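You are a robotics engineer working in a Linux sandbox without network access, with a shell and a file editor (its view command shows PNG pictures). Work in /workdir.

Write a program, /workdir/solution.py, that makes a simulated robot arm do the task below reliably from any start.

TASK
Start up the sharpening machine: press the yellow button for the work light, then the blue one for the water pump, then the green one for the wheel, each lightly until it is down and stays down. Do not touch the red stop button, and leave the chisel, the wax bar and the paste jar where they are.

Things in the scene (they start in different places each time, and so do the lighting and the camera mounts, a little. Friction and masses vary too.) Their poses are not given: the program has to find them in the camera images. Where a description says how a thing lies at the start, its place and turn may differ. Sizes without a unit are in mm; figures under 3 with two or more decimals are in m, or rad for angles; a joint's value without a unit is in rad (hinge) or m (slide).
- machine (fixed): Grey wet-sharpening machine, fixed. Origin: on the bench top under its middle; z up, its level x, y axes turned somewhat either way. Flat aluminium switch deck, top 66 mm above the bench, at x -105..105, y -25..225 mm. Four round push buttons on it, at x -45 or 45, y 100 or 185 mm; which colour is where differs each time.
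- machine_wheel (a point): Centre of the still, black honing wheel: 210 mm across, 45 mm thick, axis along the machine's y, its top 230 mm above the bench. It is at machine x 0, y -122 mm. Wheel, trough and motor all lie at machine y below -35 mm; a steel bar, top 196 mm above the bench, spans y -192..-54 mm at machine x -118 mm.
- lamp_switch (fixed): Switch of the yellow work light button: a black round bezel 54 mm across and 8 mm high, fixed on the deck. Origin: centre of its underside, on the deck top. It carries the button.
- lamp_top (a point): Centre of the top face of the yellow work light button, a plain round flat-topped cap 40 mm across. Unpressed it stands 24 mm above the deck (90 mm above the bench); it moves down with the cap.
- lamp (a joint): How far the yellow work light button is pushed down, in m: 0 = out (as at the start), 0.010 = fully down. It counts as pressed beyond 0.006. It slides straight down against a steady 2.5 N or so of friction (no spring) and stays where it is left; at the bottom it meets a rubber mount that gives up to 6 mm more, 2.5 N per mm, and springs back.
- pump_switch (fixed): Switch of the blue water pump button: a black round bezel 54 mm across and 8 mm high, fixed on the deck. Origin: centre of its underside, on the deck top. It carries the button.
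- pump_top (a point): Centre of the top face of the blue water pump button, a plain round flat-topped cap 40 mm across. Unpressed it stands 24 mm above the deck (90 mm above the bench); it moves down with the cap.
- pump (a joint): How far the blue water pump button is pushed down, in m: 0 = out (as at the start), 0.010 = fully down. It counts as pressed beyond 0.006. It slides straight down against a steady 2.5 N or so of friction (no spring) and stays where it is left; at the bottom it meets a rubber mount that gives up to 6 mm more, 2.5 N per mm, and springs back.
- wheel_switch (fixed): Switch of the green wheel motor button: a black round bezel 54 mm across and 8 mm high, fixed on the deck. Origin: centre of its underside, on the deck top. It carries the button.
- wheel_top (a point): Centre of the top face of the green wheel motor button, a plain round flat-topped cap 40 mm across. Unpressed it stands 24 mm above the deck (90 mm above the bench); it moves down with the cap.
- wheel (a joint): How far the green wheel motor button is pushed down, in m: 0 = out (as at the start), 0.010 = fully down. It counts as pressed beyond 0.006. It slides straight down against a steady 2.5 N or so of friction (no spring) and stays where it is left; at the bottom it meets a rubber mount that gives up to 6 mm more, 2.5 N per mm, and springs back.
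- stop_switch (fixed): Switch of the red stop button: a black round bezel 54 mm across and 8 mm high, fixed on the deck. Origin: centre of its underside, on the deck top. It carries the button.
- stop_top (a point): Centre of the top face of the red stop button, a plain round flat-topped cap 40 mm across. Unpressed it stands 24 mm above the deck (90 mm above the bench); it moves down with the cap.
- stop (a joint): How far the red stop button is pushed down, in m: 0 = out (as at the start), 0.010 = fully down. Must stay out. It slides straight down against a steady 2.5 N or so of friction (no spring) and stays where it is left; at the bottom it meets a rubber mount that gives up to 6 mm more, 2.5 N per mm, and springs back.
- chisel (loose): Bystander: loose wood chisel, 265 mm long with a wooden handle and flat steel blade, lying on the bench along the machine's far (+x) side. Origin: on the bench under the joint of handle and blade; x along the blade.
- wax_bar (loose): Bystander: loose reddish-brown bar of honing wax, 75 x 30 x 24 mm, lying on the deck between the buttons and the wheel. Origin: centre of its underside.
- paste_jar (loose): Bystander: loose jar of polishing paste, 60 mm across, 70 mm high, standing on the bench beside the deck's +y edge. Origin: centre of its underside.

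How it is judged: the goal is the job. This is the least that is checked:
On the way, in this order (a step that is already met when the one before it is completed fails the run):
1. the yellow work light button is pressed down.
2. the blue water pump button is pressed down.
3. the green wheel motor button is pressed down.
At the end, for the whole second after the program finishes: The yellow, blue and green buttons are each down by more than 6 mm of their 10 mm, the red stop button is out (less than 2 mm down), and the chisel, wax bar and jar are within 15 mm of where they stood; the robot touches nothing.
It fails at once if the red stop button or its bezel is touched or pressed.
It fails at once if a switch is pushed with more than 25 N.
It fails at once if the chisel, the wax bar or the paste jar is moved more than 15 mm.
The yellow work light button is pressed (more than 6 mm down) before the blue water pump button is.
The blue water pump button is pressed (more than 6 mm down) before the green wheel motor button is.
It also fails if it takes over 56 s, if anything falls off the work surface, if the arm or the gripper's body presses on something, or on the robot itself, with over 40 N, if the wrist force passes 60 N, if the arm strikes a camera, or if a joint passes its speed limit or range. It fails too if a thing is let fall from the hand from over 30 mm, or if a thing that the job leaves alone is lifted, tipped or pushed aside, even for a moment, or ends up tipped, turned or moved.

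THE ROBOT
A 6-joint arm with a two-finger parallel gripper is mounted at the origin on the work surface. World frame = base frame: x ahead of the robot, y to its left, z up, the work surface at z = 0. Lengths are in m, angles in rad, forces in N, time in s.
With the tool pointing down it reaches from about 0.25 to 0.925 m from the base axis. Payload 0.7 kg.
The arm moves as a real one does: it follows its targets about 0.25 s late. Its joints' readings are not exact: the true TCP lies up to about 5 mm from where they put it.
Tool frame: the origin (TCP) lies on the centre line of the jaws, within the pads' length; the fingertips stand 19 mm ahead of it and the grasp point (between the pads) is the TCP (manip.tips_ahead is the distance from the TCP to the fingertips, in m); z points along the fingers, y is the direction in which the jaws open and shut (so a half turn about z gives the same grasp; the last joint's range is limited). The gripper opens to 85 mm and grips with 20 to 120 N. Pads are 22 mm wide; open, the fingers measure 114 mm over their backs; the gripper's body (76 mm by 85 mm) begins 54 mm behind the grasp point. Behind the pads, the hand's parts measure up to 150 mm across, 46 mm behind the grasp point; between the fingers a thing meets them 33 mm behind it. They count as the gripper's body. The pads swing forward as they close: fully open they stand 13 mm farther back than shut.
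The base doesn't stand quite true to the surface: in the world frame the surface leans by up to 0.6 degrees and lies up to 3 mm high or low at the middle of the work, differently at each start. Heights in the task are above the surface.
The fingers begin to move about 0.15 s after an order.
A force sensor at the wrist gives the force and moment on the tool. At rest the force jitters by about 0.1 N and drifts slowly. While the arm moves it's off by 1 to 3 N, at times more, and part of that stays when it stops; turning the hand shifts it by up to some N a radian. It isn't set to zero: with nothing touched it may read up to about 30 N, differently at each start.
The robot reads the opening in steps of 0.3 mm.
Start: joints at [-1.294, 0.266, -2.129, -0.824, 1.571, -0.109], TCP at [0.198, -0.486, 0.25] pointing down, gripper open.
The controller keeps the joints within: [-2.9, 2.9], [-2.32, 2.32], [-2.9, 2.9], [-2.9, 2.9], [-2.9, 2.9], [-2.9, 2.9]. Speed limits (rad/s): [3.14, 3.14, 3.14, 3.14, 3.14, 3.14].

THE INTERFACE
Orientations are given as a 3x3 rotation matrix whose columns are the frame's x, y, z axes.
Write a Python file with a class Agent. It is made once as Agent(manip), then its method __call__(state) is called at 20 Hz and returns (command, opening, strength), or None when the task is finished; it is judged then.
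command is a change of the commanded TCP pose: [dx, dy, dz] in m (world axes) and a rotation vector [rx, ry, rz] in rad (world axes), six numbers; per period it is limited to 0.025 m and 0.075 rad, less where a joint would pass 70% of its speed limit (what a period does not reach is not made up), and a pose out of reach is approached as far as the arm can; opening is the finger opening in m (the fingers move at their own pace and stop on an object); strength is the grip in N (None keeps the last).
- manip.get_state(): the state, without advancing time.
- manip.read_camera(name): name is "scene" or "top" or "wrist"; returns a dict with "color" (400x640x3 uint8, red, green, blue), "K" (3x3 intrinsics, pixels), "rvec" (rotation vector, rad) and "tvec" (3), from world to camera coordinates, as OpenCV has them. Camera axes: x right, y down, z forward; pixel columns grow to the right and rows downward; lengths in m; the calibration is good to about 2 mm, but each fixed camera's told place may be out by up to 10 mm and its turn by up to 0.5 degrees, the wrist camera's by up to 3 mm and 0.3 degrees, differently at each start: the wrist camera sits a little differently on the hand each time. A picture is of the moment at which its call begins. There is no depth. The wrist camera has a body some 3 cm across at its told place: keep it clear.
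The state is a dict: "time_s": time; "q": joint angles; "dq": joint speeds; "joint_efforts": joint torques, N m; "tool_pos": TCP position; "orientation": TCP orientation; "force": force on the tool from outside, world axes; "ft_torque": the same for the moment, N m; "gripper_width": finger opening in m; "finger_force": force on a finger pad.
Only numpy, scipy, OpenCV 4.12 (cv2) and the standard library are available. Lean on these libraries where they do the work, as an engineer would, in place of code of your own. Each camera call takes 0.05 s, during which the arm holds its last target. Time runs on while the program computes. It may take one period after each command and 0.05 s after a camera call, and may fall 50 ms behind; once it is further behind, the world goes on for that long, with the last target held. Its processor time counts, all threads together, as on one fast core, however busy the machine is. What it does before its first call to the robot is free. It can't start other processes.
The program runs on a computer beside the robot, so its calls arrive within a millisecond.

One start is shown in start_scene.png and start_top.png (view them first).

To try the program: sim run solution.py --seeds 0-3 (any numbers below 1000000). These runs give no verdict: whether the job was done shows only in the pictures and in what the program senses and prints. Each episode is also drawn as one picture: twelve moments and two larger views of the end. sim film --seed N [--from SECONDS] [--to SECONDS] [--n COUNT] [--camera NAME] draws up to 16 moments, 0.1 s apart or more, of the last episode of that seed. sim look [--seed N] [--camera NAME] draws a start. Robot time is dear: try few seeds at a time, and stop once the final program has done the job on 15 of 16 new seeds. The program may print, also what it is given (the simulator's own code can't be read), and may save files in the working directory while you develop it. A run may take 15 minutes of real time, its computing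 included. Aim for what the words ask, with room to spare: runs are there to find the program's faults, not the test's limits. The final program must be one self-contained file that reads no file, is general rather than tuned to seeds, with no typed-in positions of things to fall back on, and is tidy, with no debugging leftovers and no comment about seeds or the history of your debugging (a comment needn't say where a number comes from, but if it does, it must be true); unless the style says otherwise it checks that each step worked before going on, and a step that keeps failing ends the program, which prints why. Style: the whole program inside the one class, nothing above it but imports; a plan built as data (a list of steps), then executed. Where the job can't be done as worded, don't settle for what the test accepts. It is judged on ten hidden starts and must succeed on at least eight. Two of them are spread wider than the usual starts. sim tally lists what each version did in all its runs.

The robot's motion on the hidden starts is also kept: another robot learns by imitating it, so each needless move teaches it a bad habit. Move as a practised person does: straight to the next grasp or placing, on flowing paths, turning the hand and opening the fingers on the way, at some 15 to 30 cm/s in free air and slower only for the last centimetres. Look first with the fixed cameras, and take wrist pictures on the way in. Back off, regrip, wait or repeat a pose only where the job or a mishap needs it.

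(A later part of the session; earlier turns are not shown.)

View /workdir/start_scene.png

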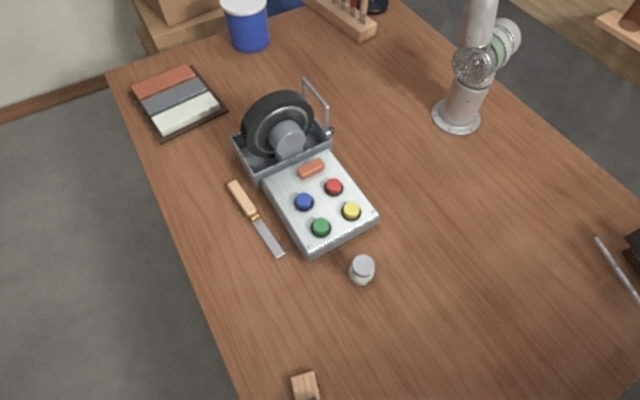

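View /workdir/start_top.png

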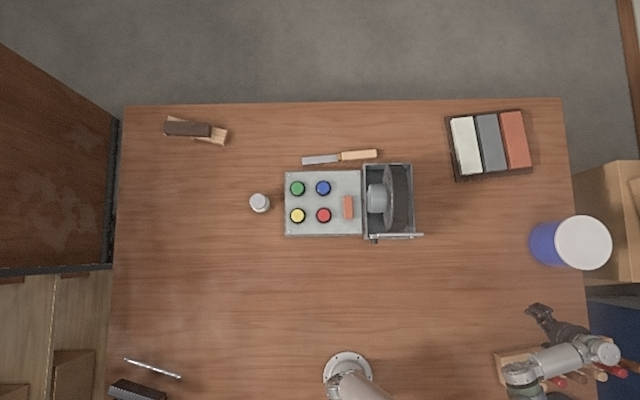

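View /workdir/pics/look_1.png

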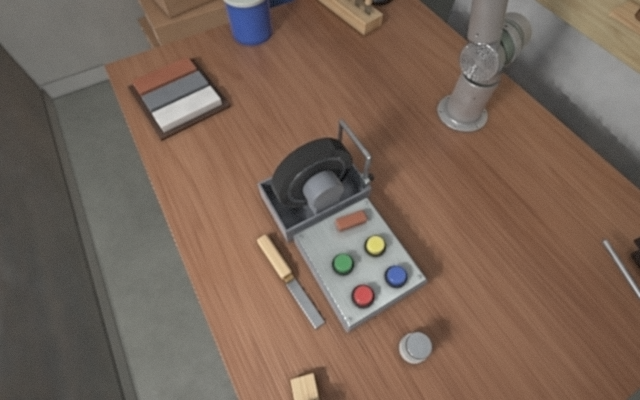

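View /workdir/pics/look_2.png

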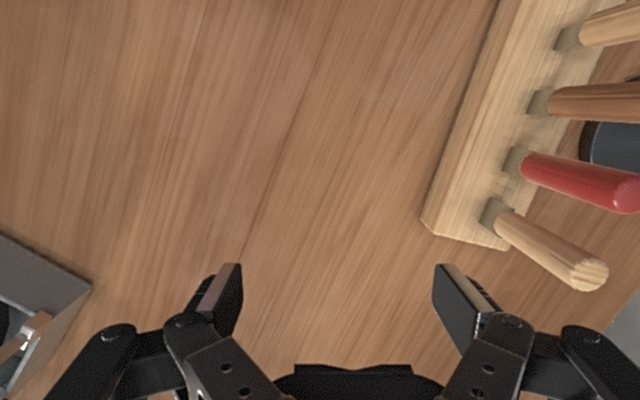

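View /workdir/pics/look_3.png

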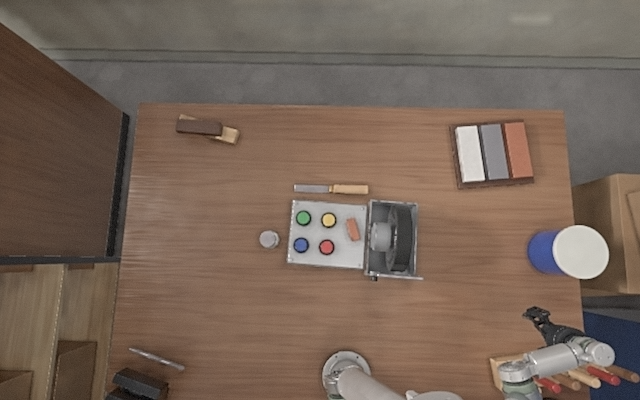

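```bash
cd /workdir; for s in 4 5 6 7 8 9; do sim look --seed $s --camera top >/dev/null; done
cat > t.py <<'E'
import cv2,numpy as np,pickle,glob
d=pickle.load(open(glob.glob('probe_*.pkl')[0],'rb'))
ims=[cv2.imread(f'pics/look_{s}.png') for s in range(4,10)]
cv2.imwrite('m.png',np.vstack([np.hstack(ims[i:i+2]) for i in (0,2,4)]))
for im in ims+[cv2.imread('pics/look_1.png'),cv2.imread('start_scene.png')]:
    h=cv2.cvtColor(im,cv2.COLOR_BGR2HSV).astype(int)
    print()
    for n,c,w in (('y',27,8),('g',70,18),('b',112,12),('r',177,6)):
        m=(abs((h[...,0]-c+90)%180-90)<=w)&(h[...,1]>90)&(h[...,2]>60)
        k,l,st,ce=cv2.connectedComponentsWithStats(m.astype(np.uint8))
        print(n,[(ce[i].round().tolist(),int(st[i,4]),np.median(h[l==i],0).tolist()) for i in range(1,k) if 60<st[i,4]<500])
E
python3 t.py
```

View /workdir/m.png

```text

y [([291.0, 230.0], 62, [22.0, 105.5, 185.0])]
g []
b [([267.0, 229.0], 68, [113.0, 105.0, 142.5]), ([592.0, 333.0], 112, [110.0, 94.0, 66.0]), ([622.0, 396.0], 194, [110.0, 96.0, 65.0])]
r [([294.0, 204.0], 134, [1.0, 116.5, 153.0]), ([607.0, 384.0], 221, [3.0, 152.0, 127.0]), ([550.0, 392.0], 150, [2.0, 149.0, 141.0])]

y []
g []
b [([317.0, 210.0], 121, [113.0, 116.0, 157.0]), ([636.0, 365.0], 217, [111.0, 126.0, 67.0])]
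r [([293.0, 240.0], 148, [0.0, 116.0, 170.0]), ([602.0, 370.0], 181, [3.0, 150.0, 84.0]), ([548.0, 381.0], 150, [2.0, 139.0, 105.0])]

y []
g []
b [([535.0, 259.0], 419, [118.0, 98.0, 123.0]), ([599.0, 397.0], 69, [111.0, 96.0, 69.0])]
r [([329.0, 229.0], 147, [1.0, 110.0, 179.0]), ([606.0, 386.0], 116, [3.0, 126.5, 108.0])]

y [([253.0, 237.0], 66, [23.0, 101.5, 207.0])]
g []
b [([279.0, 208.0], 120, [113.0, 111.5, 170.0])]
r [([253.0, 209.0], 134, [0.0, 119.0, 180.0]), ([614.0, 388.0], 244, [2.0, 148.0, 129.0]), ([555.0, 395.0], 95, [3.0, 157.0, 122.0])]

y []
g []
b [([305.0, 184.0], 73, [114.0, 108.0, 159.0]), ([608.0, 396.0], 88, [110.0, 94.0, 71.0])]
r [([305.0, 211.0], 149, [0.0, 114.0, 183.0]), ([592.0, 382.0], 186, [3.0, 145.0, 123.0]), ([540.0, 392.0], 84, [2.0, 142.0, 129.0])]

y [([353.0, 240.0], 67, [20.0, 110.0, 200.0])]
g []
b [([362.0, 214.0], 93, [113.0, 107.0, 148.0])]
r [([328.0, 231.0], 144, [1.0, 117.0, 161.0]), ([606.0, 369.0], 203, [2.0, 155.0, 98.0]), ([550.0, 380.0], 142, [2.0, 147.5, 123.0])]

y [([375.0, 246.0], 239, [28.0, 105.0, 215.0])]
g [([343.0, 262.0], 120, [65.0, 100.0, 152.0])]
b [([396.0, 276.0], 320, [112.0, 119.0, 165.0])]
r [([363.0, 295.0], 350, [0.0, 125.0, 184.0])]

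y [([350.0, 211.0], 151, [27.0, 100.0, 234.0])]
g []
b [([304.0, 201.0], 202, [113.0, 118.0, 171.5])]
r [([333.0, 186.0], 193, [0.0, 121.0, 190.0])]
```

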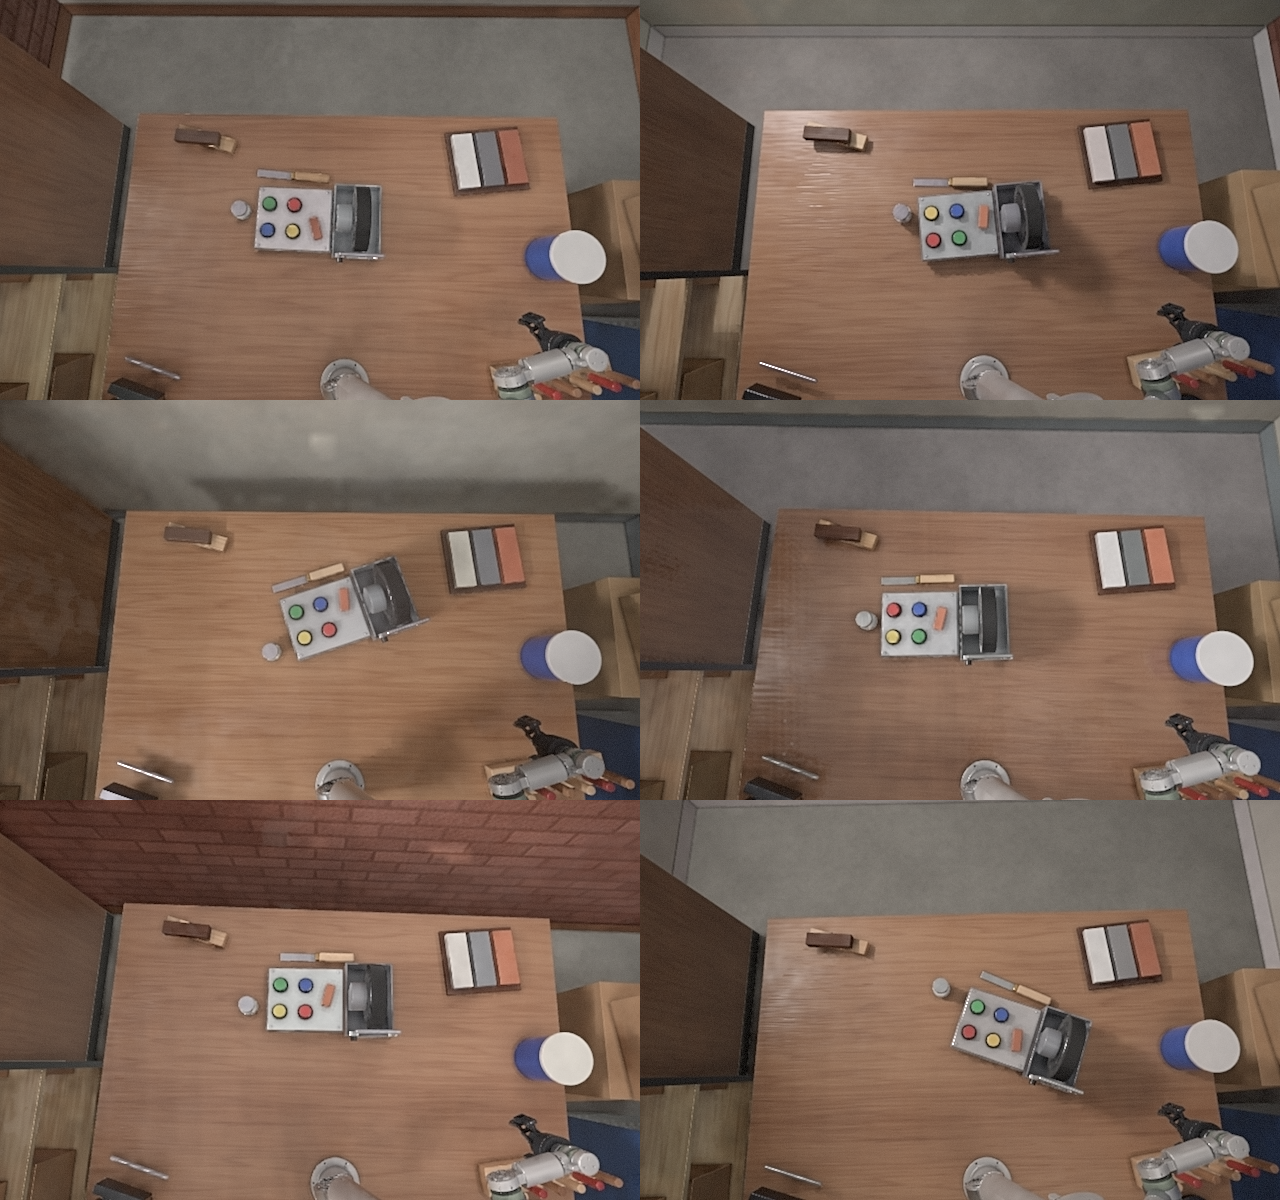

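```bash
cd /workdir; cat > solution.py <<'E'
import itertools

import cv2
import numpy as np
from scipy.interpolate import BSpline
from scipy.optimize import least_squares
from scipy.spatial.transform import Rotation


class Agent:
    """Starts the sharpening machine: presses yellow, blue, green with shut fingertips.

    The fixed cameras find the buttons, the wrist camera refines them on the way in,
    and the wrist force tells when a button has reached its rubber mount.
    Units are m, rad, N and s. Positions of the hand are those of the fingertips.
    """

    class Failure(Exception):
        """A step did not work; the message says why."""

    ORDER = ("yellow", "blue", "green")

    # The machine. Buttons are listed in its own frame, in order round the deck.
    SLOTS = np.array([[-0.045, 0.100], [0.045, 0.100], [0.045, 0.185], [-0.045, 0.185]])
    CAP_HEIGHT = 0.090
    CAP_RADIUS = 0.020
    STROKE = 0.010
    WHEEL_TOP = 0.230
    HUES = {"yellow": (27, 9), "green": (68, 22), "blue": (113, 14), "red": (177, 7)}  # centre, spread

    # Moving.
    PERIOD = 0.05
    MAX_STEP = 0.024
    MAX_TURN = 0.07
    FREE_SPEED = 0.27
    ACCELERATION = 0.6
    AIM_SPEED = 0.05        # at which a camera correction is blended into a path
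    WHEEL_CLEARANCE = 0.05
    HOP_HEIGHT = 0.035
    STANDOFF = 0.007        # above a cap, where the press begins

    # Pressing.
    PRESS_SPEED = 0.02
    SEAT_SPEED = 0.008
    SEAT_FORCE = 6.0
    DEPTH_TOLERANCE = 0.004
    OVERTRAVEL = 0.009
    TRIES = 3

    def __init__(self, manip):
        self.manip = manip
        self.state = manip.get_state()
        self.target = self.tips()
        self.attitude = Rotation.from_matrix(self.state["orientation"])
        self.opening = self.state["gripper_width"]
        self.slots = {}         # colour -> place in the machine's frame
        self.pose = None        # the machine's x, y, height of the unpressed caps, yaw
        self.wrist_rays = []
        self.commands = self.execute(self.make_plan())

    def __call__(self, state):
        self.state = state
        return next(self.commands, None)

    # ---- Plan ----

    def make_plan(self):
        first = self.ORDER[0]
        plan = [(self.locate,), (self.approach, first), (self.press, first)]
        for colour in self.ORDER[1:]:
            plan += [(self.hop, colour), (self.press, colour)]
        return plan + [(self.withdraw,)]

    def execute(self, plan):
        for step, *args in plan:
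            try:
                yield from step(*args)
            except self.Failure as failure:
                print(f"Stopped at '{' '.join([step.__name__, *args])}': {failure}")
                if step == self.press:
                    yield from self.withdraw()
                return
        print("Pressed " + ", ".join(self.ORDER) + ".")

    # ---- Steps ----

    def locate(self):
        """Find the machine and which colour is where with the fixed cameras."""
        for _ in range(self.TRIES):
            for camera in ("top", "scene"):
                match = self.match_layout(self.find_caps(camera, self.CAP_HEIGHT))
                if match:
                    self.slots, self.pose = match
                    return
            yield self.command(self.target)
        raise self.Failure("neither fixed camera shows the four buttons")

    def approach(self, colour):
        """Arc over the wheel and down to a button, shutting the fingers and looking on the way."""
        self.opening = 0.0
        start, cap = self.target, self.cap(colour)
        height = self.WHEEL_TOP + self.WHEEL_CLEARANCE
        way = (cap - start)[:2] / np.linalg.norm((cap - start)[:2])
        corners = [start, [*(start[:2] + 0.04 * way), height], [*(start[:2] + 0.10 * way), height],
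                   [*(cap[:2] - 0.22 * way), height], [*(cap[:2] - 0.08 * way), height],
                   cap + [0, 0, 0.09], cap + [0, 0, self.STANDOFF]]
        facing = Rotation.from_euler("xz", [np.pi, self.pose[3]])
        for tick, command in enumerate(self.follow(corners, self.PRESS_SPEED, colour, facing)):
            yield command
            gap = self.tips() - cap
            if tick % 4 == 0 and np.linalg.norm(gap[:2]) < 0.10 and gap[2] > 0.07:
                self.refine_pose()
        if len({seen for seen, _, _ in self.wrist_rays}) < 3:
            raise self.Failure("the wrist camera does not confirm where the buttons are")

    def hop(self, colour):
        """Lift off the last button and come straight down over the next, in one arc."""
        start, cap = self.target, self.cap(colour)
        height = cap[2] + self.HOP_HEIGHT
        corners = [start, [*start[:2], height], [*cap[:2], height], cap + [0, 0, self.STANDOFF]]
        yield from self.follow(corners, self.PRESS_SPEED)

    def press(self, colour):
        cap = self.cap(colour)
        bottom = cap[2] - self.STROKE
        free = [self.state["force"][2]]
        while True:
            if self.tips()[2] > cap[2] + self.DEPTH_TOLERANCE:
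                free.append(self.state["force"][2])
            if self.state["force"][2] - np.median(free[-3:]) > self.SEAT_FORCE:
                break
            if self.target[2] < bottom - self.OVERTRAVEL:
                raise self.Failure("no end stop felt")
            speed = self.PRESS_SPEED if self.target[2] > bottom + 0.002 else self.SEAT_SPEED
            yield self.command([*cap[:2], self.target[2] - speed * self.PERIOD])
        print(colour, cap[2] - self.tips()[2])

    def withdraw(self):
        """Lift clear of the buttons and come to rest."""
        end = np.array([*self.target[:2], self.pose[2] + 0.06])
        yield from self.follow(np.linspace(self.target, end, 3), 0.0)
        for _ in range(10):
            if np.linalg.norm(self.tips() - end) < 0.003:
                return
            yield self.command(end)

    # ---- Motion ----

    def tips(self):
        return self.state["tool_pos"] + self.manip.tips_ahead * self.state["orientation"][:, 2]

    def command(self, target, attitude=None):
        """One period's command towards a position and, if given, an attitude."""
        step = np.asarray(target) - self.target
        step *= self.MAX_STEP / max(np.linalg.norm(step), self.MAX_STEP)
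        turn = np.zeros(3) if attitude is None else (attitude * self.attitude.inv()).as_rotvec()
        turn *= self.MAX_TURN / max(np.linalg.norm(turn), self.MAX_TURN)
        self.target = self.target + step
        self.attitude = Rotation.from_rotvec(turn) * self.attitude
        return np.r_[step, turn], self.opening, 20.0

    def follow(self, corners, end_speed, colour=None, attitude=None):
        """Run along a polyline with rounded corners, turning to an attitude on the way.

        With a colour, the path shifts along with the estimate of that button's place.
        """
        points, times = self.time_path(np.array(corners), end_speed)
        first = self.attitude
        turn = np.zeros(3) if attitude is None else (attitude * first.inv()).as_rotvec()
        planned = self.cap(colour) if colour else None
        shift = np.zeros(3)
        for time in np.linspace(0, times[-1], int(times[-1] / self.PERIOD) + 2)[1:]:
            if colour:
                limit = self.AIM_SPEED * self.PERIOD
                shift += np.clip(self.cap(colour) - planned - shift, -limit, limit)
            point = [np.interp(time, times, axis) for axis in points.T]
            turned = np.sin(np.pi / 2 * min(time / (0.7 * times[-1]), 1)) ** 2
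            yield self.command(point + shift, Rotation.from_rotvec(turned * turn) * first)

    def time_path(self, corners, end_speed):
        """Points of the rounded path and their times, within the speed and acceleration limits."""
        spline = BSpline(np.r_[0, 0, np.linspace(0, 1, len(corners) - 1), 1, 1], corners, 2)
        u = np.linspace(0, 1, 400)
        points, tangent, bend = spline(u), spline(u, 1), spline(u, 2)
        lengths = np.linalg.norm(np.diff(points, axis=0), axis=1)
        along = np.r_[0, np.cumsum(lengths)]
        curvature = np.linalg.norm(np.cross(tangent, bend), axis=1) / np.linalg.norm(tangent, axis=1) ** 3
        limit = np.minimum(self.FREE_SPEED, np.sqrt(self.ACCELERATION / (curvature + 1e-9)))
        limit[[0, -1]] = 0.0, end_speed
        speed = np.sqrt(np.min(limit ** 2 + 2 * self.ACCELERATION * np.abs(along[:, None] - along), axis=1))
        return points, np.r_[0, np.cumsum(2 * lengths / (speed[1:] + speed[:-1]))]

    # ---- Vision ----

    def cap(self, colour, pose=None):
        """World position of the centre of a button's unpressed top."""
        pose = self.pose if pose is None else pose
        x, y = self.slots[colour]
        cos, sin = np.cos(pose[3]), np.sin(pose[3])
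        return pose[:3] + [cos * x - sin * y, sin * x + cos * y, 0.0]

    def find_caps(self, camera, height):
        """Round, cap-sized patches of the button colours, as (colour, eye, centre at that height)."""
        shot = self.manip.read_camera(camera)
        rotation = cv2.Rodrigues(np.asarray(shot["rvec"], float))[0]
        eye = -rotation.T @ np.ravel(shot["tvec"])
        to_ray = rotation.T @ np.linalg.inv(shot["K"])
        drop = height - eye[2]
        to_plane = np.array([[drop, 0, eye[0]], [0, drop, eye[1]], [0, 0, 1]]) @ to_ray
        hue, saturation, value = cv2.split(
            cv2.cvtColor(cv2.GaussianBlur(shot["color"], (3, 3), 0), cv2.COLOR_RGB2HSV))
        vivid = (saturation > 45) & (value > 60)
        caps = []
        for colour, (middle, spread) in self.HUES.items():
            wanted = np.abs((np.arange(256) - middle + 90) % 180 - 90) <= spread
            mask = cv2.LUT(hue, wanted.astype(np.uint8)) * vivid
            mask = cv2.morphologyEx(mask, cv2.MORPH_OPEN, np.ones((3, 3), np.uint8))
            for contour in cv2.findContours(mask, cv2.RETR_LIST, cv2.CHAIN_APPROX_NONE)[0]:
                cut_off = contour.min() == 0 or np.any(contour + 1 == mask.shape[::-1])
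                if cut_off or len(contour) < 16:
                    continue
                outline = cv2.perspectiveTransform(contour.astype(np.float32), to_plane)[:, 0]
                centre, radius = cv2.minEnclosingCircle(outline)
                fill = cv2.contourArea(outline) / (np.pi * radius ** 2)
                if 0.65 < radius / self.CAP_RADIUS < 1.6 and fill > 0.6:
                    centre = self.top_centre(outline.astype(float), np.array(centre), eye)
                    caps.append((colour, eye, np.r_[centre, height]))
        return caps

    def top_centre(self, outline, middle, eye):
        """Centre of a cap's top face. The outline takes in the cap's side too, towards the camera."""
        away = middle - eye[:2]
        away /= np.linalg.norm(away)
        across = np.array([-away[1], away[0]])
        sideways = outline @ across
        radius = np.ptp(sideways) / 2
        return (np.max(outline @ away) - radius) * away + (sideways.max() - radius) * across

    def match_layout(self, caps):
        """The slots and machine pose that best explain one cap of each colour, or None."""
        model = self.SLOTS @ [1, 1j]
        spokes = model - model.mean()
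        choices = [[complex(*centre[:2]) for seen, _, centre in caps if seen == colour] for colour in self.HUES]
        best, least = None, 0.012
        for places in map(np.array, itertools.product(*choices)):
            offsets = places - places.mean()
            if np.abs(np.abs(offsets) - np.abs(spokes)).max() > least:
                continue
            for order in map(list, itertools.permutations(range(4))):
                yaw = np.angle(np.vdot(spokes[order], offsets))
                error = np.abs(spokes[order] * np.exp(1j * yaw) - offsets).max()
                if abs(yaw) <= np.pi / 4 and error < least:
                    origin = places.mean() - model.mean() * np.exp(1j * yaw)
                    pose = np.array([origin.real, origin.imag, self.CAP_HEIGHT, yaw])
                    best, least = (dict(zip(self.HUES, self.SLOTS[order])), pose), error
        return best

    def refine_pose(self):
        """Take a wrist picture and fit the machine's pose to all wrist sightings so far."""
        self.wrist_rays += [(colour, eye, centre) for colour, eye, centre in self.find_caps("wrist", self.pose[2])
                            if np.linalg.norm(centre - self.cap(colour)) < 0.04]
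        if len({colour for colour, _, _ in self.wrist_rays}) < 3:
            return

        def misses(pose):
            return np.concatenate([
                (eye + (centre - eye) * (pose[2] - eye[2]) / (centre[2] - eye[2]) - self.cap(colour, pose))[:2]
                for colour, eye, centre in self.wrist_rays])

        self.pose = least_squares(misses, self.pose, loss="soft_l1", f_scale=0.001, max_nfev=15).x
E
cat > tail.txt <<'E'

import pickle, time
Base = Agent
class Spy:
    def __init__(s, m): s.m=m; s.tips_ahead=m.tips_ahead; s.shots=[]
    def get_state(s): return s.m.get_state()
    def read_camera(s,n):
        t=s.m.get_state()['time_s']; c=s.m.read_camera(n); s.shots.append((n,t,c)); return c
class Agent(Base):
    def __init__(s,m):
        super().__init__(Spy(m)); s.log=[]
    def __call__(s,st):
        t=time.process_time(); r=super().__call__(st); t=time.process_time()-t
        s.log.append(dict(st,target=s.target.copy(),tips=s.tips(),pose=s.pose,cpu=t,n=len(s.wrist_rays)))
        if r is None:
            s.manip.read_camera('wrist'); s.manip.read_camera('scene')
            f='log_%d.pkl'%int(s.manip.shots[0][2]['color'].sum()%100000); print(f, s.pose)
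            pickle.dump(dict(log=s.log,shots=s.manip.shots,slots=s.slots,rays=s.wrist_rays),open(f,'wb'))
        return r
E
cat solution.py tail.txt > dev.py
cat > t.py <<'E'
import pickle,glob,numpy as np,time
from solution import Agent
d=pickle.load(open(glob.glob('probe_*.pkl')[0],'rb'))
class M:
    tips_ahead=.019
    def get_state(s): return d['st']
    def read_camera(s,n): return d[n]
a=Agent(M())
for c in('top','scene'):
    t=time.time(); caps=a.find_caps(c,.09); print(caps,a.match_layout(caps),time.time()-t)
for i in range(200):
    r=a(d['st'])
    if r is None: break
    if i%4==0: print(a.target.round(3),r[0].round(4))
E
python3 t.py; python3 -c "import matplotlib"
```

```text
[('yellow', array([0.38081559, 0.0595766 , 1.22458889]), array([ 0.64605587, -0.01809533,  0.09      ])), ('green', array([0.38081559, 0.0595766 , 1.22458889]), array([0.67165337, 0.06119025, 0.09      ])), ('blue', array([0.38081559, 0.0595766 , 1.22458889]), array([0.56103457, 0.01075913, 0.09      ])), ('red', array([0.38081559, 0.0595766 , 1.22458889]), array([0.58904663, 0.09038977, 0.09      ]))] ({'yellow': array([0.045, 0.1  ]), 'green': array([0.045, 0.185]), 'blue': array([-0.045,  0.1  ]), 'red': array([-0.045,  0.185])}, array([ 0.57082475, -0.09876831,  0.09      , -0.32960486])) 0.020229339599609375
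[('yellow', array([0.79194422, 0.47605466, 0.91699479]), array([ 0.63291832, -0.01953772,  0.09      ])), ('green', array([0.79194422, 0.47605466, 0.91699479]), array([0.66095448, 0.06105068, 0.09      ])), ('blue', array([0.79194422, 0.47605466, 0.91699479]), array([0.54776819, 0.00914015, 0.09      ])), ('red', array([0.79194422, 0.47605466, 0.91699479]), array([0.57680551, 0.09095924, 0.09      ]))] ({'yellow': array([0.045, 0.1  ]), 'green': array([0.045, 0.185]), 'blue': array([-0.045,  0.1  ]), 'red': array([-0.045,  0.185])}, array([ 0.55770398, -0.09915516,  0.09      , -0.33543128])) 0.003538846969604492
[ 0.198 -0.486  0.232] [ 0.0005  0.0005  0.0008 -0.     -0.      0.0009]
[ 0.206 -0.477  0.245] [ 0.0031  0.0032  0.0049 -0.     -0.      0.008 ]
[ 0.227 -0.455  0.271] [ 0.0066  0.0069  0.0067 -0.     -0.      0.0146]
[ 0.25  -0.431  0.28 ] [ 0.0054  0.0057  0.0001 -0.     -0.      0.0202]
[ 0.281 -0.399  0.28 ] [ 0.0092  0.0096  0.     -0.     -0.      0.0244]
[ 0.318 -0.36   0.28 ] [ 0.0093  0.0097  0.     -0.     -0.      0.027 ]
[ 0.355 -0.321  0.28 ] [ 0.0093  0.0097  0.     -0.     -0.      0.0278]
[ 0.392 -0.283  0.28 ] [ 0.0093  0.0097  0.     -0.     -0.      0.0267]
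[ 0.43  -0.244  0.28 ] [ 0.0093  0.0097  0.     -0.     -0.      0.0238]
[ 0.467 -0.206  0.28 ] [ 0.0093  0.0097 -0.     -0.     -0.      0.0193]
[ 0.504 -0.167  0.28 ] [ 0.0093  0.0097  0.     -0.     -0.      0.0135]
[ 0.541 -0.128  0.28 ] [ 0.0093  0.0097  0.     -0.     -0.      0.0068]
[ 0.577 -0.09   0.272] [ 0.0089  0.0093 -0.0037 -0.     -0.      0.0001]
[ 0.609 -0.058  0.245] [ 0.0071  0.0074 -0.0086  0.      0.      0.    ]
[ 0.63  -0.035  0.202] [ 0.0045  0.0047 -0.0117  0.      0.      0.    ]
[ 0.642 -0.022  0.152] [ 0.0021  0.0021 -0.0129  0.      0.      0.    ]
[ 0.646 -0.019  0.113] [ 0.0003  0.0003 -0.0076  0.      0.      0.    ]
[ 0.646 -0.019  0.097] [ 0.      0.     -0.0018  0.      0.      0.    ]
Stopped at 'approach yellow': the wrist camera does not confirm where the buttons are
Traceback (most recent call last):
  File "<string>", line 1, in <module>
    import matplotlib
ModuleNotFoundError: No module named 'matplotlib'
```

```bash
cd /workdir; sim run dev.py --seeds 0-1
cat > a.py <<'E'
import pickle,sys,numpy as np,cv2
np.set_printoptions(suppress=True,linewidth=200)
d=pickle.load(open(sys.argv[1],'rb')); L=d['log']; f0=L[0]['force']
for l in L[int(sys.argv[2]):]:
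    print('%.2f'%l['time_s'],(l['target']*1e3).round(1),(l['tips']*1e3).round(1),(l['force']-f0).round(1),l['n'],'%.0f'%(l['cpu']*1e3), (l['pose']*1e3).round(1) if l['cpu']>.003 else '')
ims=[]
for n,t,c in d['shots'][1:]:
    im=c['color'][...,::-1].copy(); R=cv2.Rodrigues(np.array(c['rvec']))[0]; e=-R.T@np.ravel(c['tvec'])
    for col,eye,p in d['rays']:
        if np.allclose(eye,e):
            u=c['K']@(R@p+np.ravel(c['tvec'])); cv2.circle(im,tuple((u[:2]/u[2]).round().astype(int).tolist()),2,(0,0,0),-1)
    ims.append(im)
while len(ims)%3: ims.append(ims[0]*0)
cv2.imwrite('m.png',np.vstack([np.hstack(ims[i:i+3]) for i in range(0,len(ims),3)]))
E
python3 a.py $(ls -t log_*|head -1) 45
```

View /workdir/m.png

```text
seed 0: ran (12.2 s)
  peaks (forces smoothed over 0.04 s; joint_speed as a share of its limit): {'wrist_N': 11.1, 'joint_speed': 0.2}
  printed:
    yellow 0.009344865015458545
    blue 0.009506777430709573
    green 0.008755500835916877
    Pressed yellow, blue, green.
    log_83415.pkl [ 0.56441347 -0.09895564  0.0938094  -0.34386041]
seed 1: ran (13.25 s)
  peaks (forces smoothed over 0.04 s; joint_speed as a share of its limit): {'wrist_N': 9.77, 'joint_speed': 0.23}
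  printed:
    yellow 0.009896135957672095
    blue 0.009336043067142683
    green 0.010035956432950383
    Pressed yellow, blue, green.
    log_47357.pkl [ 0.57156179  0.16085174  0.0919484  -0.00919381]
seed 0 drawn, picture: /workdir/pics/film_3_0.png
seed 1 drawn, picture: /workdir/pics/film_3_1.png
2 run
2.30 [394.7 -18.2 280. ] [363.7 -89.1 281. ] [2.3 1.8 0.3] 0 0 
2.35 [399.9  -5.9 280. ] [368.3 -76.8 280.8] [0.4 1.9 1.1] 0 0 
2.40 [405.1   6.4 280. ] [373.3 -64.6 280.7] [ 1.1 -0.2  2. ] 0 0 
2.45 [410.3  18.7 280. ] [378.5 -52.5 280.8] [ 0.2 -0.7  0.7] 0 1 
2.50 [415.5  31.  280. ] [383.6 -40.3 280.9] [1.8 2.4 0.3] 0 0 
2.55 [420.6  43.3 280. ] [388.7 -28.2 281. ] [ 0.3  2.  -1.4] 0 0 
2.60 [425.8  55.6 280. ] [393.9 -16.1 281.1] [-0.4  2.5  1.1] 0 0 
2.65 [431.   67.9 280. ] [399.   -3.9 281.1] [1.2 1.9 1.4] 0 0 
2.70 [436.2  80.2 280. ] [404.1   8.2 281.2] [ 0.8 -0.5  1.5] 0 0 
2.75 [441.4  92.5 280. ] [409.3  20.4 281.3] [0.1 0.8 2.5] 0 0 
2.80 [446.6 104.8 280. ] [414.4  32.6 281.4] [-0.   0.6  2.2] 0 0 
2.85 [451.8 117.1 280. ] [419.6  44.7 281.5] [ 1.3  1.1 -0. ] 0 1 
2.90 [456.9 129.4 280. ] [424.7  56.9 281.6] [-0.3  1.9  0.2] 0 0 
2.95 [462.1 141.7 279.6] [429.9  69.1 281.6] [-1.7  0.5  0.3] 0 0 
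3.00 [467.3 153.9 278.2] [435.2  81.3 281.8] [-1.   0.7 -0.4] 0 0 
3.05 [472.4 166.  275.7] [440.5  93.6 282. ] [-0.  -0.7 -1.5] 0 0 
3.10 [477.3 177.8 272. ] [445.9 105.8 282.2] [ 0.6  0.8 -0.5] 0 0 
3.15 [482.1 189.2 267. ] [451.3 118.1 282.1] [0.9 1.5 1.4] 0 0 
3.20 [486.7 200.  260.7] [456.3 130.2 281.3] [ 2.4  1.4 -1.8] 0 0 
3.25 [491.  210.2 253.2] [461.1 142.3 279.7] [ 1.   2.9 -1.3] 0 0 
3.30 [495.  219.6 244.6] [466.1 154.2 277.5] [ 0.6  2.5 -0.6] 0 0 
3.35 [498.5 228.1 235. ] [471.2 165.9 274.4] [-1.3  0.1 -0.5] 0 0 
3.40 [501.8 235.8 224.6] [476.  177.3 270.2] [1.2 0.5 0.4] 0 0 
3.45 [504.7 242.6 213.5] [480.6 188.2 264.9] [0.4 1.9 1.7] 0 0 
3.50 [509.7 246.1 203.8] [485.  198.6 258.4] [-0.6  1.7  0. ] 4 10 [572.5 160.7  92.   -6.3]
3.60 [514.3 248.7 191.7] [492.7 217.1 242.6] [ 0.7  1.7 -2.3] 4 0 
3.65 [518.7 250.5 179.2] [495.5 224.4 234.5] [ 0.7  2.  -2.5] 4 0 
3.70 [522.6 253.7 166.4] [498.5 230.4 227. ] [-0.1  1.1 -1.2] 4 0 
3.75 [525.8 256.6 153.3] [502.2 235.5 219.2] [2.6 2.1 0.4] 8 15 [571.9 160.9  91.8  -8.2]
3.85 [526.6 258.5 141.5] [509.7 243.4 200.5] [ 1.5  2.5 -1.7] 8 0 
3.90 [527.1 259.7 131.1] [512.7 246.3 191. ] [-0.8  1.7 -1.2] 8 0 
3.95 [527.4 260.5 122.1] [515.7 248.9 182. ] [-1.6  0.9 -3.2] 8 0 
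4.00 [527.3 260.9 114.6] [518.4 251.4 172.7] [-0.   1.9 -0.9] 12 10 [571.6 160.9  91.9  -9.2]
4.10 [527.4 261.1 108.5] [523.1 255.7 153.9] [ 0.   1.8 -0.6] 12 0 
4.15 [527.5 261.2 103.9] [524.8 257.4 145.8] [1.1 0.9 0.2] 12 0 
4.20 [527.5 261.3 100.8] [526.5 258.8 139. ] [0.7 1.1 0.2] 12 0 
4.25 [527.5 261.3  98.9] [527.6 259.8 132.5] [ 0.8  0.3 -0.5] 12 1 
4.30 [527.5 261.3  97.9] [528.  260.4 126.2] [ 1.7  1.6 -0.4] 12 0 
4.35 [527.5 261.3  96.9] [528.1 260.8 120.4] [1.3 1.1 0.7] 12 0 
4.40 [527.5 261.3  95.9] [528.2 261.1 115.3] [0.3 1.9 1.2] 12 0 
4.45 [527.5 261.3  94.9] [528.1 261.2 110.8] [0.2 1.4 0.4] 12 0 
4.50 [527.5 261.3  93.9] [528.  261.2 107. ] [0.6 2.  0.5] 12 0 
4.55 [527.5 261.3  92.9] [527.9 261.2 104.1] [1.7 1.5 0.5] 12 0 
4.60 [527.5 261.3  91.9] [527.9 261.2 101.7] [1.2 1.1 0.5] 12 0 
4.65 [527.5 261.3  90.9] [527.8 261.2  99.7] [1.2 0.8 0.3] 12 0 
4.70 [527.5 261.3  89.9] [527.8 261.1  98.1] [ 1.   0.7 -0.5] 12 1 
4.75 [527.5 261.3  88.9] [527.8 261.1  96.6] [0.9 1.6 0.3] 12 0 
4.80 [527.5 261.3  87.9] [527.8 261.1  95.2] [0.6 1.5 0.4] 12 0 
4.85 [527.5 261.3  86.9] [527.8 261.   94. ] [0.9 1.6 0.3] 12 0 
4.90 [527.5 261.3  85.9] [527.8 261.1  92.9] [-1.3  1.   2.8] 12 0 
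4.95 [527.5 261.3  84.9] [527.8 261.1  91.9] [-1.5  0.6  2.7] 12 0 
5.00 [527.5 261.3  83.9] [527.8 261.1  90.8] [-1.4  0.7  3.2] 12 0 
5.05 [527.5 261.3  83.5] [527.8 261.1  89.7] [-1.5  1.2  2.8] 12 0 
5.10 [527.5 261.3  83.1] [527.8 261.1  88.6] [-0.9  1.7  2.7] 12 0 
5.15 [527.5 261.3  82.7] [527.8 261.1  87.5] [-0.6  1.2  3.1] 12 0 
5.20 [527.5 261.3  82.3] [527.8 261.1  86.6] [-0.7  1.6  2.8] 12 0 
5.25 [527.5 261.3  81.9] [527.7 261.1  85.7] [-0.5  2.   2. ] 12 0 
5.30 [527.5 261.3  81.5] [527.7 261.1  85. ] [-0.5  1.4  2.7] 12 0 
5.35 [527.5 261.3  81.1] [527.7 261.1  84.4] [-0.4  1.3  2.6] 12 0 
5.40 [527.5 261.3  80.7] [527.7 261.1  83.9] [-0.4  1.4  2.4] 12 0 
5.45 [527.5 261.3  80.3] [527.7 261.1  83.5] [-0.7  1.4  3.6] 12 0 
5.50 [527.5 261.3  79.9] [527.8 261.1  83.1] [-1.4  1.1  4.7] 12 0 
5.55 [527.5 261.3  79.5] [527.8 261.1  82.7] [-1.6  1.4  5.7] 12 0 
5.60 [527.5 261.3  79.1] [527.8 261.1  82.4] [-2.5  1.6  6.1] 12 0 
5.65 [527.5 261.3  79.9] [527.8 261.1  82.1] [-2.8  1.2  6.8] 12 0 
5.70 [527.5 261.3  81.9] [527.8 261.1  81.7] [-3.6  1.   7.7] 12 0 
5.75 [527.5 261.5  85.4] [527.8 261.1  81.4] [-3.8  1.4  8.5] 12 0 
5.80 [527.5 261.9  90.3] [527.8 261.1  81.3] [-3.8  0.9  8.8] 12 0 
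5.85 [527.5 263.   96.5] [527.8 261.1  81.3] [-3.9  0.9  8.9] 12 0 
5.90 [527.5 265.2 103.8] [527.8 261.1  81.3] [-3.2  0.6  8.9] 12 0 
5.95 [527.5 268.5 110.4] [527.6 261.1  81.9] [3.7 2.6 6.2] 12 0 
6.00 [527.6 272.6 115.8] [526.8 260.9  83.6] [3.  1.  3.3] 12 0 
6.05 [527.6 277.7 120.1] [524.4 260.7  85.3] [ 0.5 -0.  -0.1] 12 0 
6.10 [527.7 283.8 123.4] [523.4 261.7  89.3] [-0.2  1.4 -0.7] 12 0 
6.15 [527.8 291.  125.7] [524.2 264.1  95.4] [ 1.2  1.6 -0.3] 12 0 
6.20 [527.8 299.7 126.8] [525.1 267.3 101.5] [0.  2.2 0.8] 12 0 
6.25 [527.9 309.9 126.8] [525.5 271.1 106.8] [0.6 2.2 1.3] 12 0 
6.30 [528.  319.7 125.7] [525.7 275.7 111.3] [ 1.   0.8 -0.6] 12 0 
6.35 [528.1 327.8 123.7] [526.1 281.4 115.1] [-0.3  0.9 -0.5] 12 0 
6.40 [528.2 334.3 120.8] [526.7 288.4 118.4] [0.8 2.7 1. ] 12 0 
6.45 [528.2 339.1 117.2] [527.3 296.3 121. ] [ 1.4  1.  -1.4] 12 0 
6.50 [528.2 342.6 112.9] [528.  304.7 123.9] [ 0.8  0.5 -0.4] 12 0 
6.55 [528.3 344.9 108. ] [528.8 313.  125.7] [0.1 3.1 1.9] 12 0 
6.60 [528.3 345.9 103.7] [529.1 320.5 125.4] [ 0.2  2.  -0.2] 12 0 
6.65 [528.3 346.2 100.6] [529.  326.9 123.2] [0.5 0.7 0.5] 12 0 
6.70 [528.3 346.3  98.9] [528.5 331.9 119.5] [-1.1 -0.5  1.2] 12 0 
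6.75 [528.3 346.3  97.9] [527.7 335.7 114.9] [1.  1.7 0.3] 12 0 
6.80 [528.3 346.3  96.9] [527.5 338.6 110.7] [-0.4  2.4 -1.8] 12 0 
6.85 [528.3 346.3  95.9] [527.5 340.8 107.1] [ 0.4  2.2 -1. ] 12 0 
6.90 [528.3 346.3  94.9] [527.6 342.2 104.2] [ 0.5  1.5 -0.7] 12 0 
6.95 [528.3 346.3  93.9] [527.8 343.3 102. ] [-0.5  1.8  0.1] 12 0 
7.00 [528.3 346.3  92.9] [527.9 344.  100.3] [ 0.3  1.4 -0.1] 12 0 
7.05 [528.3 346.3  91.9] [528.1 344.5  98.9] [ 1.   1.4 -0.4] 12 0 
7.10 [528.3 346.3  90.9] [528.3 344.9  97.7] [0.2 1.7 0.2] 12 1 
7.15 [528.3 346.3  89.9] [528.4 345.2  96.6] [0.2 2.2 0.2] 12 0 
7.20 [528.3 346.3  88.9] [528.5 345.4  95.6] [ 0.   1.6 -0.3] 12 0 
7.25 [528.3 346.3  87.9] [528.7 345.6  94.6] [ 0.4  1.2 -0.1] 12 0 
7.30 [528.3 346.3  86.9] [528.8 345.8  93.7] [-1.7 -0.6  2.7] 12 0 
7.35 [528.3 346.3  85.9] [528.9 345.9  92.8] [-2.1 -0.5  3. ] 12 0 
7.40 [528.3 346.3  84.9] [529.1 346.   92. ] [-1.5 -0.6  2.8] 12 0 
7.45 [528.3 346.3  83.9] [529.3 346.2  91.1] [-1.4 -0.2  3.3] 12 0 
7.50 [528.3 346.3  83.5] [529.4 346.3  90.1] [-1.6 -0.4  3.3] 12 0 
7.55 [528.3 346.3  83.1] [529.5 346.4  89.2] [-1.9 -0.6  2.8] 12 0 
7.60 [528.3 346.3  82.7] [529.6 346.5  88.2] [-1.5 -0.2  2.6] 12 1 
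7.65 [528.3 346.3  82.3] [529.7 346.6  87.3] [-1.6 -0.6  2.8] 12 0 
7.70 [528.3 346.3  81.9] [529.8 346.6  86.6] [-1.4 -0.5  2.8] 12 0 
7.75 [528.3 346.3  81.5] [529.9 346.7  86. ] [-1.6 -0.7  3.1] 12 0 
7.80 [528.3 346.3  81.1] [529.9 346.7  85.4] [-0.6  0.2  3.2] 12 0 
7.85 [528.3 346.3  80.7] [529.9 346.7  84.9] [-0.   1.1  2.5] 12 1 
7.90 [528.3 346.3  80.3] [529.8 346.7  84.4] [1.  1.1 2.6] 12 0 
7.95 [528.3 346.3  79.9] [529.8 346.7  84. ] [2.1 1.5 3. ] 12 0 
8.00 [528.3 346.3  79.5] [529.8 346.7  83.6] [1.7 1.7 4. ] 12 0 
8.05 [528.3 346.3  79.1] [529.8 346.7  83.3] [1.9 1.7 4.3] 12 0 
8.10 [528.3 346.3  78.7] [529.8 346.7  82.9] [2.  1.6 5.6] 12 0 
8.15 [528.3 346.3  79.5] [529.8 346.7  82.6] [2.4 1.4 6.3] 12 0 
8.20 [528.3 346.2  81.7] [529.8 346.7  82.3] [1.8 1.8 6.7] 12 1 
8.25 [528.5 346.   85.3] [529.8 346.7  82. ] [1.1 1.3 7.5] 12 0 
8.30 [529.  345.6  90.3] [529.8 346.7  81.9] [1.2 1.2 7.9] 12 0 
8.35 [530.2 344.4  96.6] [529.8 346.7  81.9] [1.2 1.1 7.8] 12 0 
8.40 [532.4 342.3 103.5] [529.8 346.7  81.9] [1.8 1.3 8.1] 12 0 
8.45 [535.4 339.4 109.6] [529.6 346.5  82.4] [7.2 4.3 5.9] 12 0 
8.50 [539.2 335.7 114.7] [528.5 346.1  83.7] [3.7 2.8 2.6] 12 0 
8.55 [544.1 331.1 119.1] [526.5 345.   85.3] [ 0.1  2.  -0.8] 12 1 
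8.60 [550.  325.3 122.6] [525.5 344.1  88.7] [-0.9  3.  -1.7] 12 0 
8.65 [557.2 318.4 125.1] [527.2 342.8  94.3] [-0.9  2.2 -0.5] 12 0 
8.70 [565.6 310.3 126.6] [531.  340.7 100.8] [ 0.3  1.7 -1.1] 12 0 
8.75 [575.1 301.2 126.9] [535.9 337.5 107.2] [0.9 1.7 0.2] 12 0 
8.80 [584.4 292.2 126.4] [541.5 333.1 112.7] [0.7 1.  0.1] 12 0 
8.85 [592.8 284.2 125.1] [547.8 327.6 117.1] [0.5 0.4 0.6] 12 0 
8.90 [600.  277.2 123. ] [555.1 321.  120.4] [-0.9  0.7 -1.7] 12 0 
8.95 [606.  271.5 120.2] [562.9 313.7 122.7] [-0.6  1.7 -1.3] 12 0 
9.00 [610.6 267.1 116.6] [571.2 305.9 125.3] [ 0.   0.6 -1.3] 12 0 
9.05 [613.9 263.9 112.6] [579.8 298.3 127.5] [ 2.1  1.1 -0.2] 12 0 
9.10 [616.  261.8 108.1] [587.8 291.  127.8] [0.6 0.3 0.5] 12 0 
9.15 [617.1 260.8 103.8] [594.6 284.2 126.2] [0.8 1.3 1.6] 12 0 
9.20 [617.4 260.5 100.7] [600.3 278.2 123.3] [1.9 1.5 1.7] 12 0 
9.25 [617.5 260.4  98.9] [604.7 273.1 119.3] [1.9 1.3 1.1] 12 0 
9.30 [617.5 260.4  97.9] [607.7 269.  114.7] [ 1.6  1.8 -0.1] 12 0 
9.35 [617.5 260.4  96.9] [610.4 266.1 110.6] [ 0.2  0.2 -0.1] 12 0 
9.40 [617.5 260.4  95.9] [612.4 264.1 107.1] [ 0.3  1.6 -1. ] 12 0 
9.45 [617.5 260.4  94.9] [613.8 262.8 104.2] [ 0.2  1.9 -0.4] 12 0 
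9.50 [617.5 260.4  93.9] [614.8 262.  102. ] [ 0.5  1.3 -0.7] 12 0 
9.55 [617.5 260.4  92.9] [615.6 261.5 100.3] [0.8 2.  0.3] 12 0 
9.60 [617.5 260.4  91.9] [616.1 261.2  98.9] [0.3 1.9 0.4] 12 0 
9.65 [617.5 260.4  90.9] [616.5 261.   97.7] [0.7 1.  0. ] 12 0 
9.70 [617.5 260.4  89.9] [616.9 260.9  96.6] [0.9 1.3 0.4] 12 0 
9.75 [617.5 260.4  88.9] [617.1 260.8  95.6] [0.5 1.5 0.6] 12 0 
9.80 [617.5 260.4  87.9] [617.4 260.7  94.6] [0.4 1.  0.9] 12 0 
9.85 [617.5 260.4  86.9] [617.7 260.7  93.7] [0.4 1.3 0.4] 12 0 
9.90 [617.5 260.4  85.9] [617.8 260.7  92.8] [-2.3  1.   2.4] 12 0 
9.95 [617.5 260.4  84.9] [618.  260.8  92. ] [-2.3  0.8  2.4] 12 0 
10.00 [617.5 260.4  83.9] [618.2 260.8  91.1] [-1.8  0.9  2.5] 12 0 
10.05 [617.5 260.4  83.5] [618.4 260.9  90.2] [-1.4  0.9  3.3] 12 0 
10.10 [617.5 260.4  83.1] [618.5 260.9  89.3] [-1.4  0.6  2.7] 12 0 
10.15 [617.5 260.4  82.7] [618.7 261.   88.3] [-1.9  0.5  3.4] 12 0 
10.20 [617.5 260.4  82.3] [618.8 260.9  87.4] [-1.9  1.9  3.3] 12 0 
10.25 [617.5 260.4  81.9] [619.  260.9  86.7] [-1.9  1.9  2.9] 12 0 
10.30 [617.5 260.4  81.5] [619.1 260.9  86.1] [-1.4  1.5  2.7] 12 0 
10.35 [617.5 260.4  81.1] [619.1 260.8  85.5] [-1.3  2.1  2.8] 12 0 
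10.40 [617.5 260.4  80.7] [619.1 260.8  85. ] [-0.4  2.9  2.5] 12 0 
10.45 [617.5 260.4  80.3] [619.1 260.8  84.5] [0.3 3.2 3.1] 12 0 
10.50 [617.5 260.4  79.9] [619.  260.8  84.1] [1.3 3.5 2.5] 12 1 
10.55 [617.5 260.4  79.5] [619.  260.7  83.6] [1.6 3.4 2.4] 12 0 
10.60 [617.5 260.4  79.1] [619.  260.7  83.2] [2.2 3.9 3.3] 12 0 
10.65 [617.5 260.4  78.7] [619.  260.7  82.9] [2.  4.  4.1] 12 0 
10.70 [617.5 260.4  78.3] [619.  260.7  82.5] [2.  4.  5.2] 12 0 
10.75 [617.5 260.4  77.9] [619.  260.7  82.2] [2.2 4.4 5.6] 12 0 
10.80 [617.5 260.4  78.6] [619.  260.7  81.9] [1.3 4.3 6.5] 12 2 
10.85 [617.5 260.4  80.6] [619.  260.7  81.6] [0.8 4.3 7.6] 12 0 
10.90 [617.5 260.4  83.9] [619.  260.7  81.3] [0.8 3.9 8.2] 12 0 
10.95 [617.5 260.4  88.5] [619.  260.7  81.2] [0.8 3.9 8.1] 12 0 
11.00 [617.5 260.4  94.4] [619.  260.7  81.2] [0.6 3.7 8.1] 12 0 
11.05 [617.5 260.4 101.6] [619.  260.7  81.2] [0.6 3.9 8.1] 12 0 
11.10 [617.5 260.4 110.2] [618.8 260.7  81.4] [5.6 5.5 7.1] 12 0 
11.15 [617.5 260.4 119.7] [618.1 260.4  82.7] [5.  3.2 3.6] 12 0 
11.20 [617.5 260.4 128.3] [616.4 259.6  84.3] [ 0.1  1.8 -0.6] 12 0 
11.25 [617.5 260.4 135.5] [614.8 258.9  87.8] [ 1.2  1.7 -0.4] 12 0 
11.30 [617.5 260.4 141.4] [613.8 258.5  93.5] [-0.7  2.4 -0.5] 12 0 
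11.35 [617.5 260.4 146. ] [613.7 258.5 101.1] [ 0.9  3.1 -0.1] 12 0 
11.40 [617.5 260.4 149.3] [614.3 258.7 109.3] [ 1.4  1.  -1.8] 12 0 
11.45 [617.5 260.4 151.3] [614.7 258.8 117. ] [ 0.8  0.6 -0.5] 12 0 
11.50 [617.5 260.4 151.9] [614.9 258.9 124. ] [ 0.1  1.  -0.4] 12 0 
11.55 [617.5 260.4 151.9] [615.3 259.  130.4] [0.  0.5 1.3] 12 0 
11.60 [617.5 260.4 151.9] [615.9 259.2 136.2] [-0.8  1.6  0.1] 12 0 
11.65 [617.5 260.4 151.9] [616.5 259.4 141. ] [0.2 0.5 0.6] 12 0 
11.70 [617.5 260.4 151.9] [616.8 259.5 144.5] [ 0.   1.3 -0.6] 12 0 
11.75 [617.5 260.4 151.9] [617.  259.6 146.9] [0.7 1.1 0.5] 12 0 
11.80 [617.5 260.4 151.9] [617.1 259.6 148.5] [0.7 1.7 0.2] 12 0 
11.85 [617.5 260.4 151.9] [617.2 259.6 149.5] [0.1 1.2 0.7] 12 0
```

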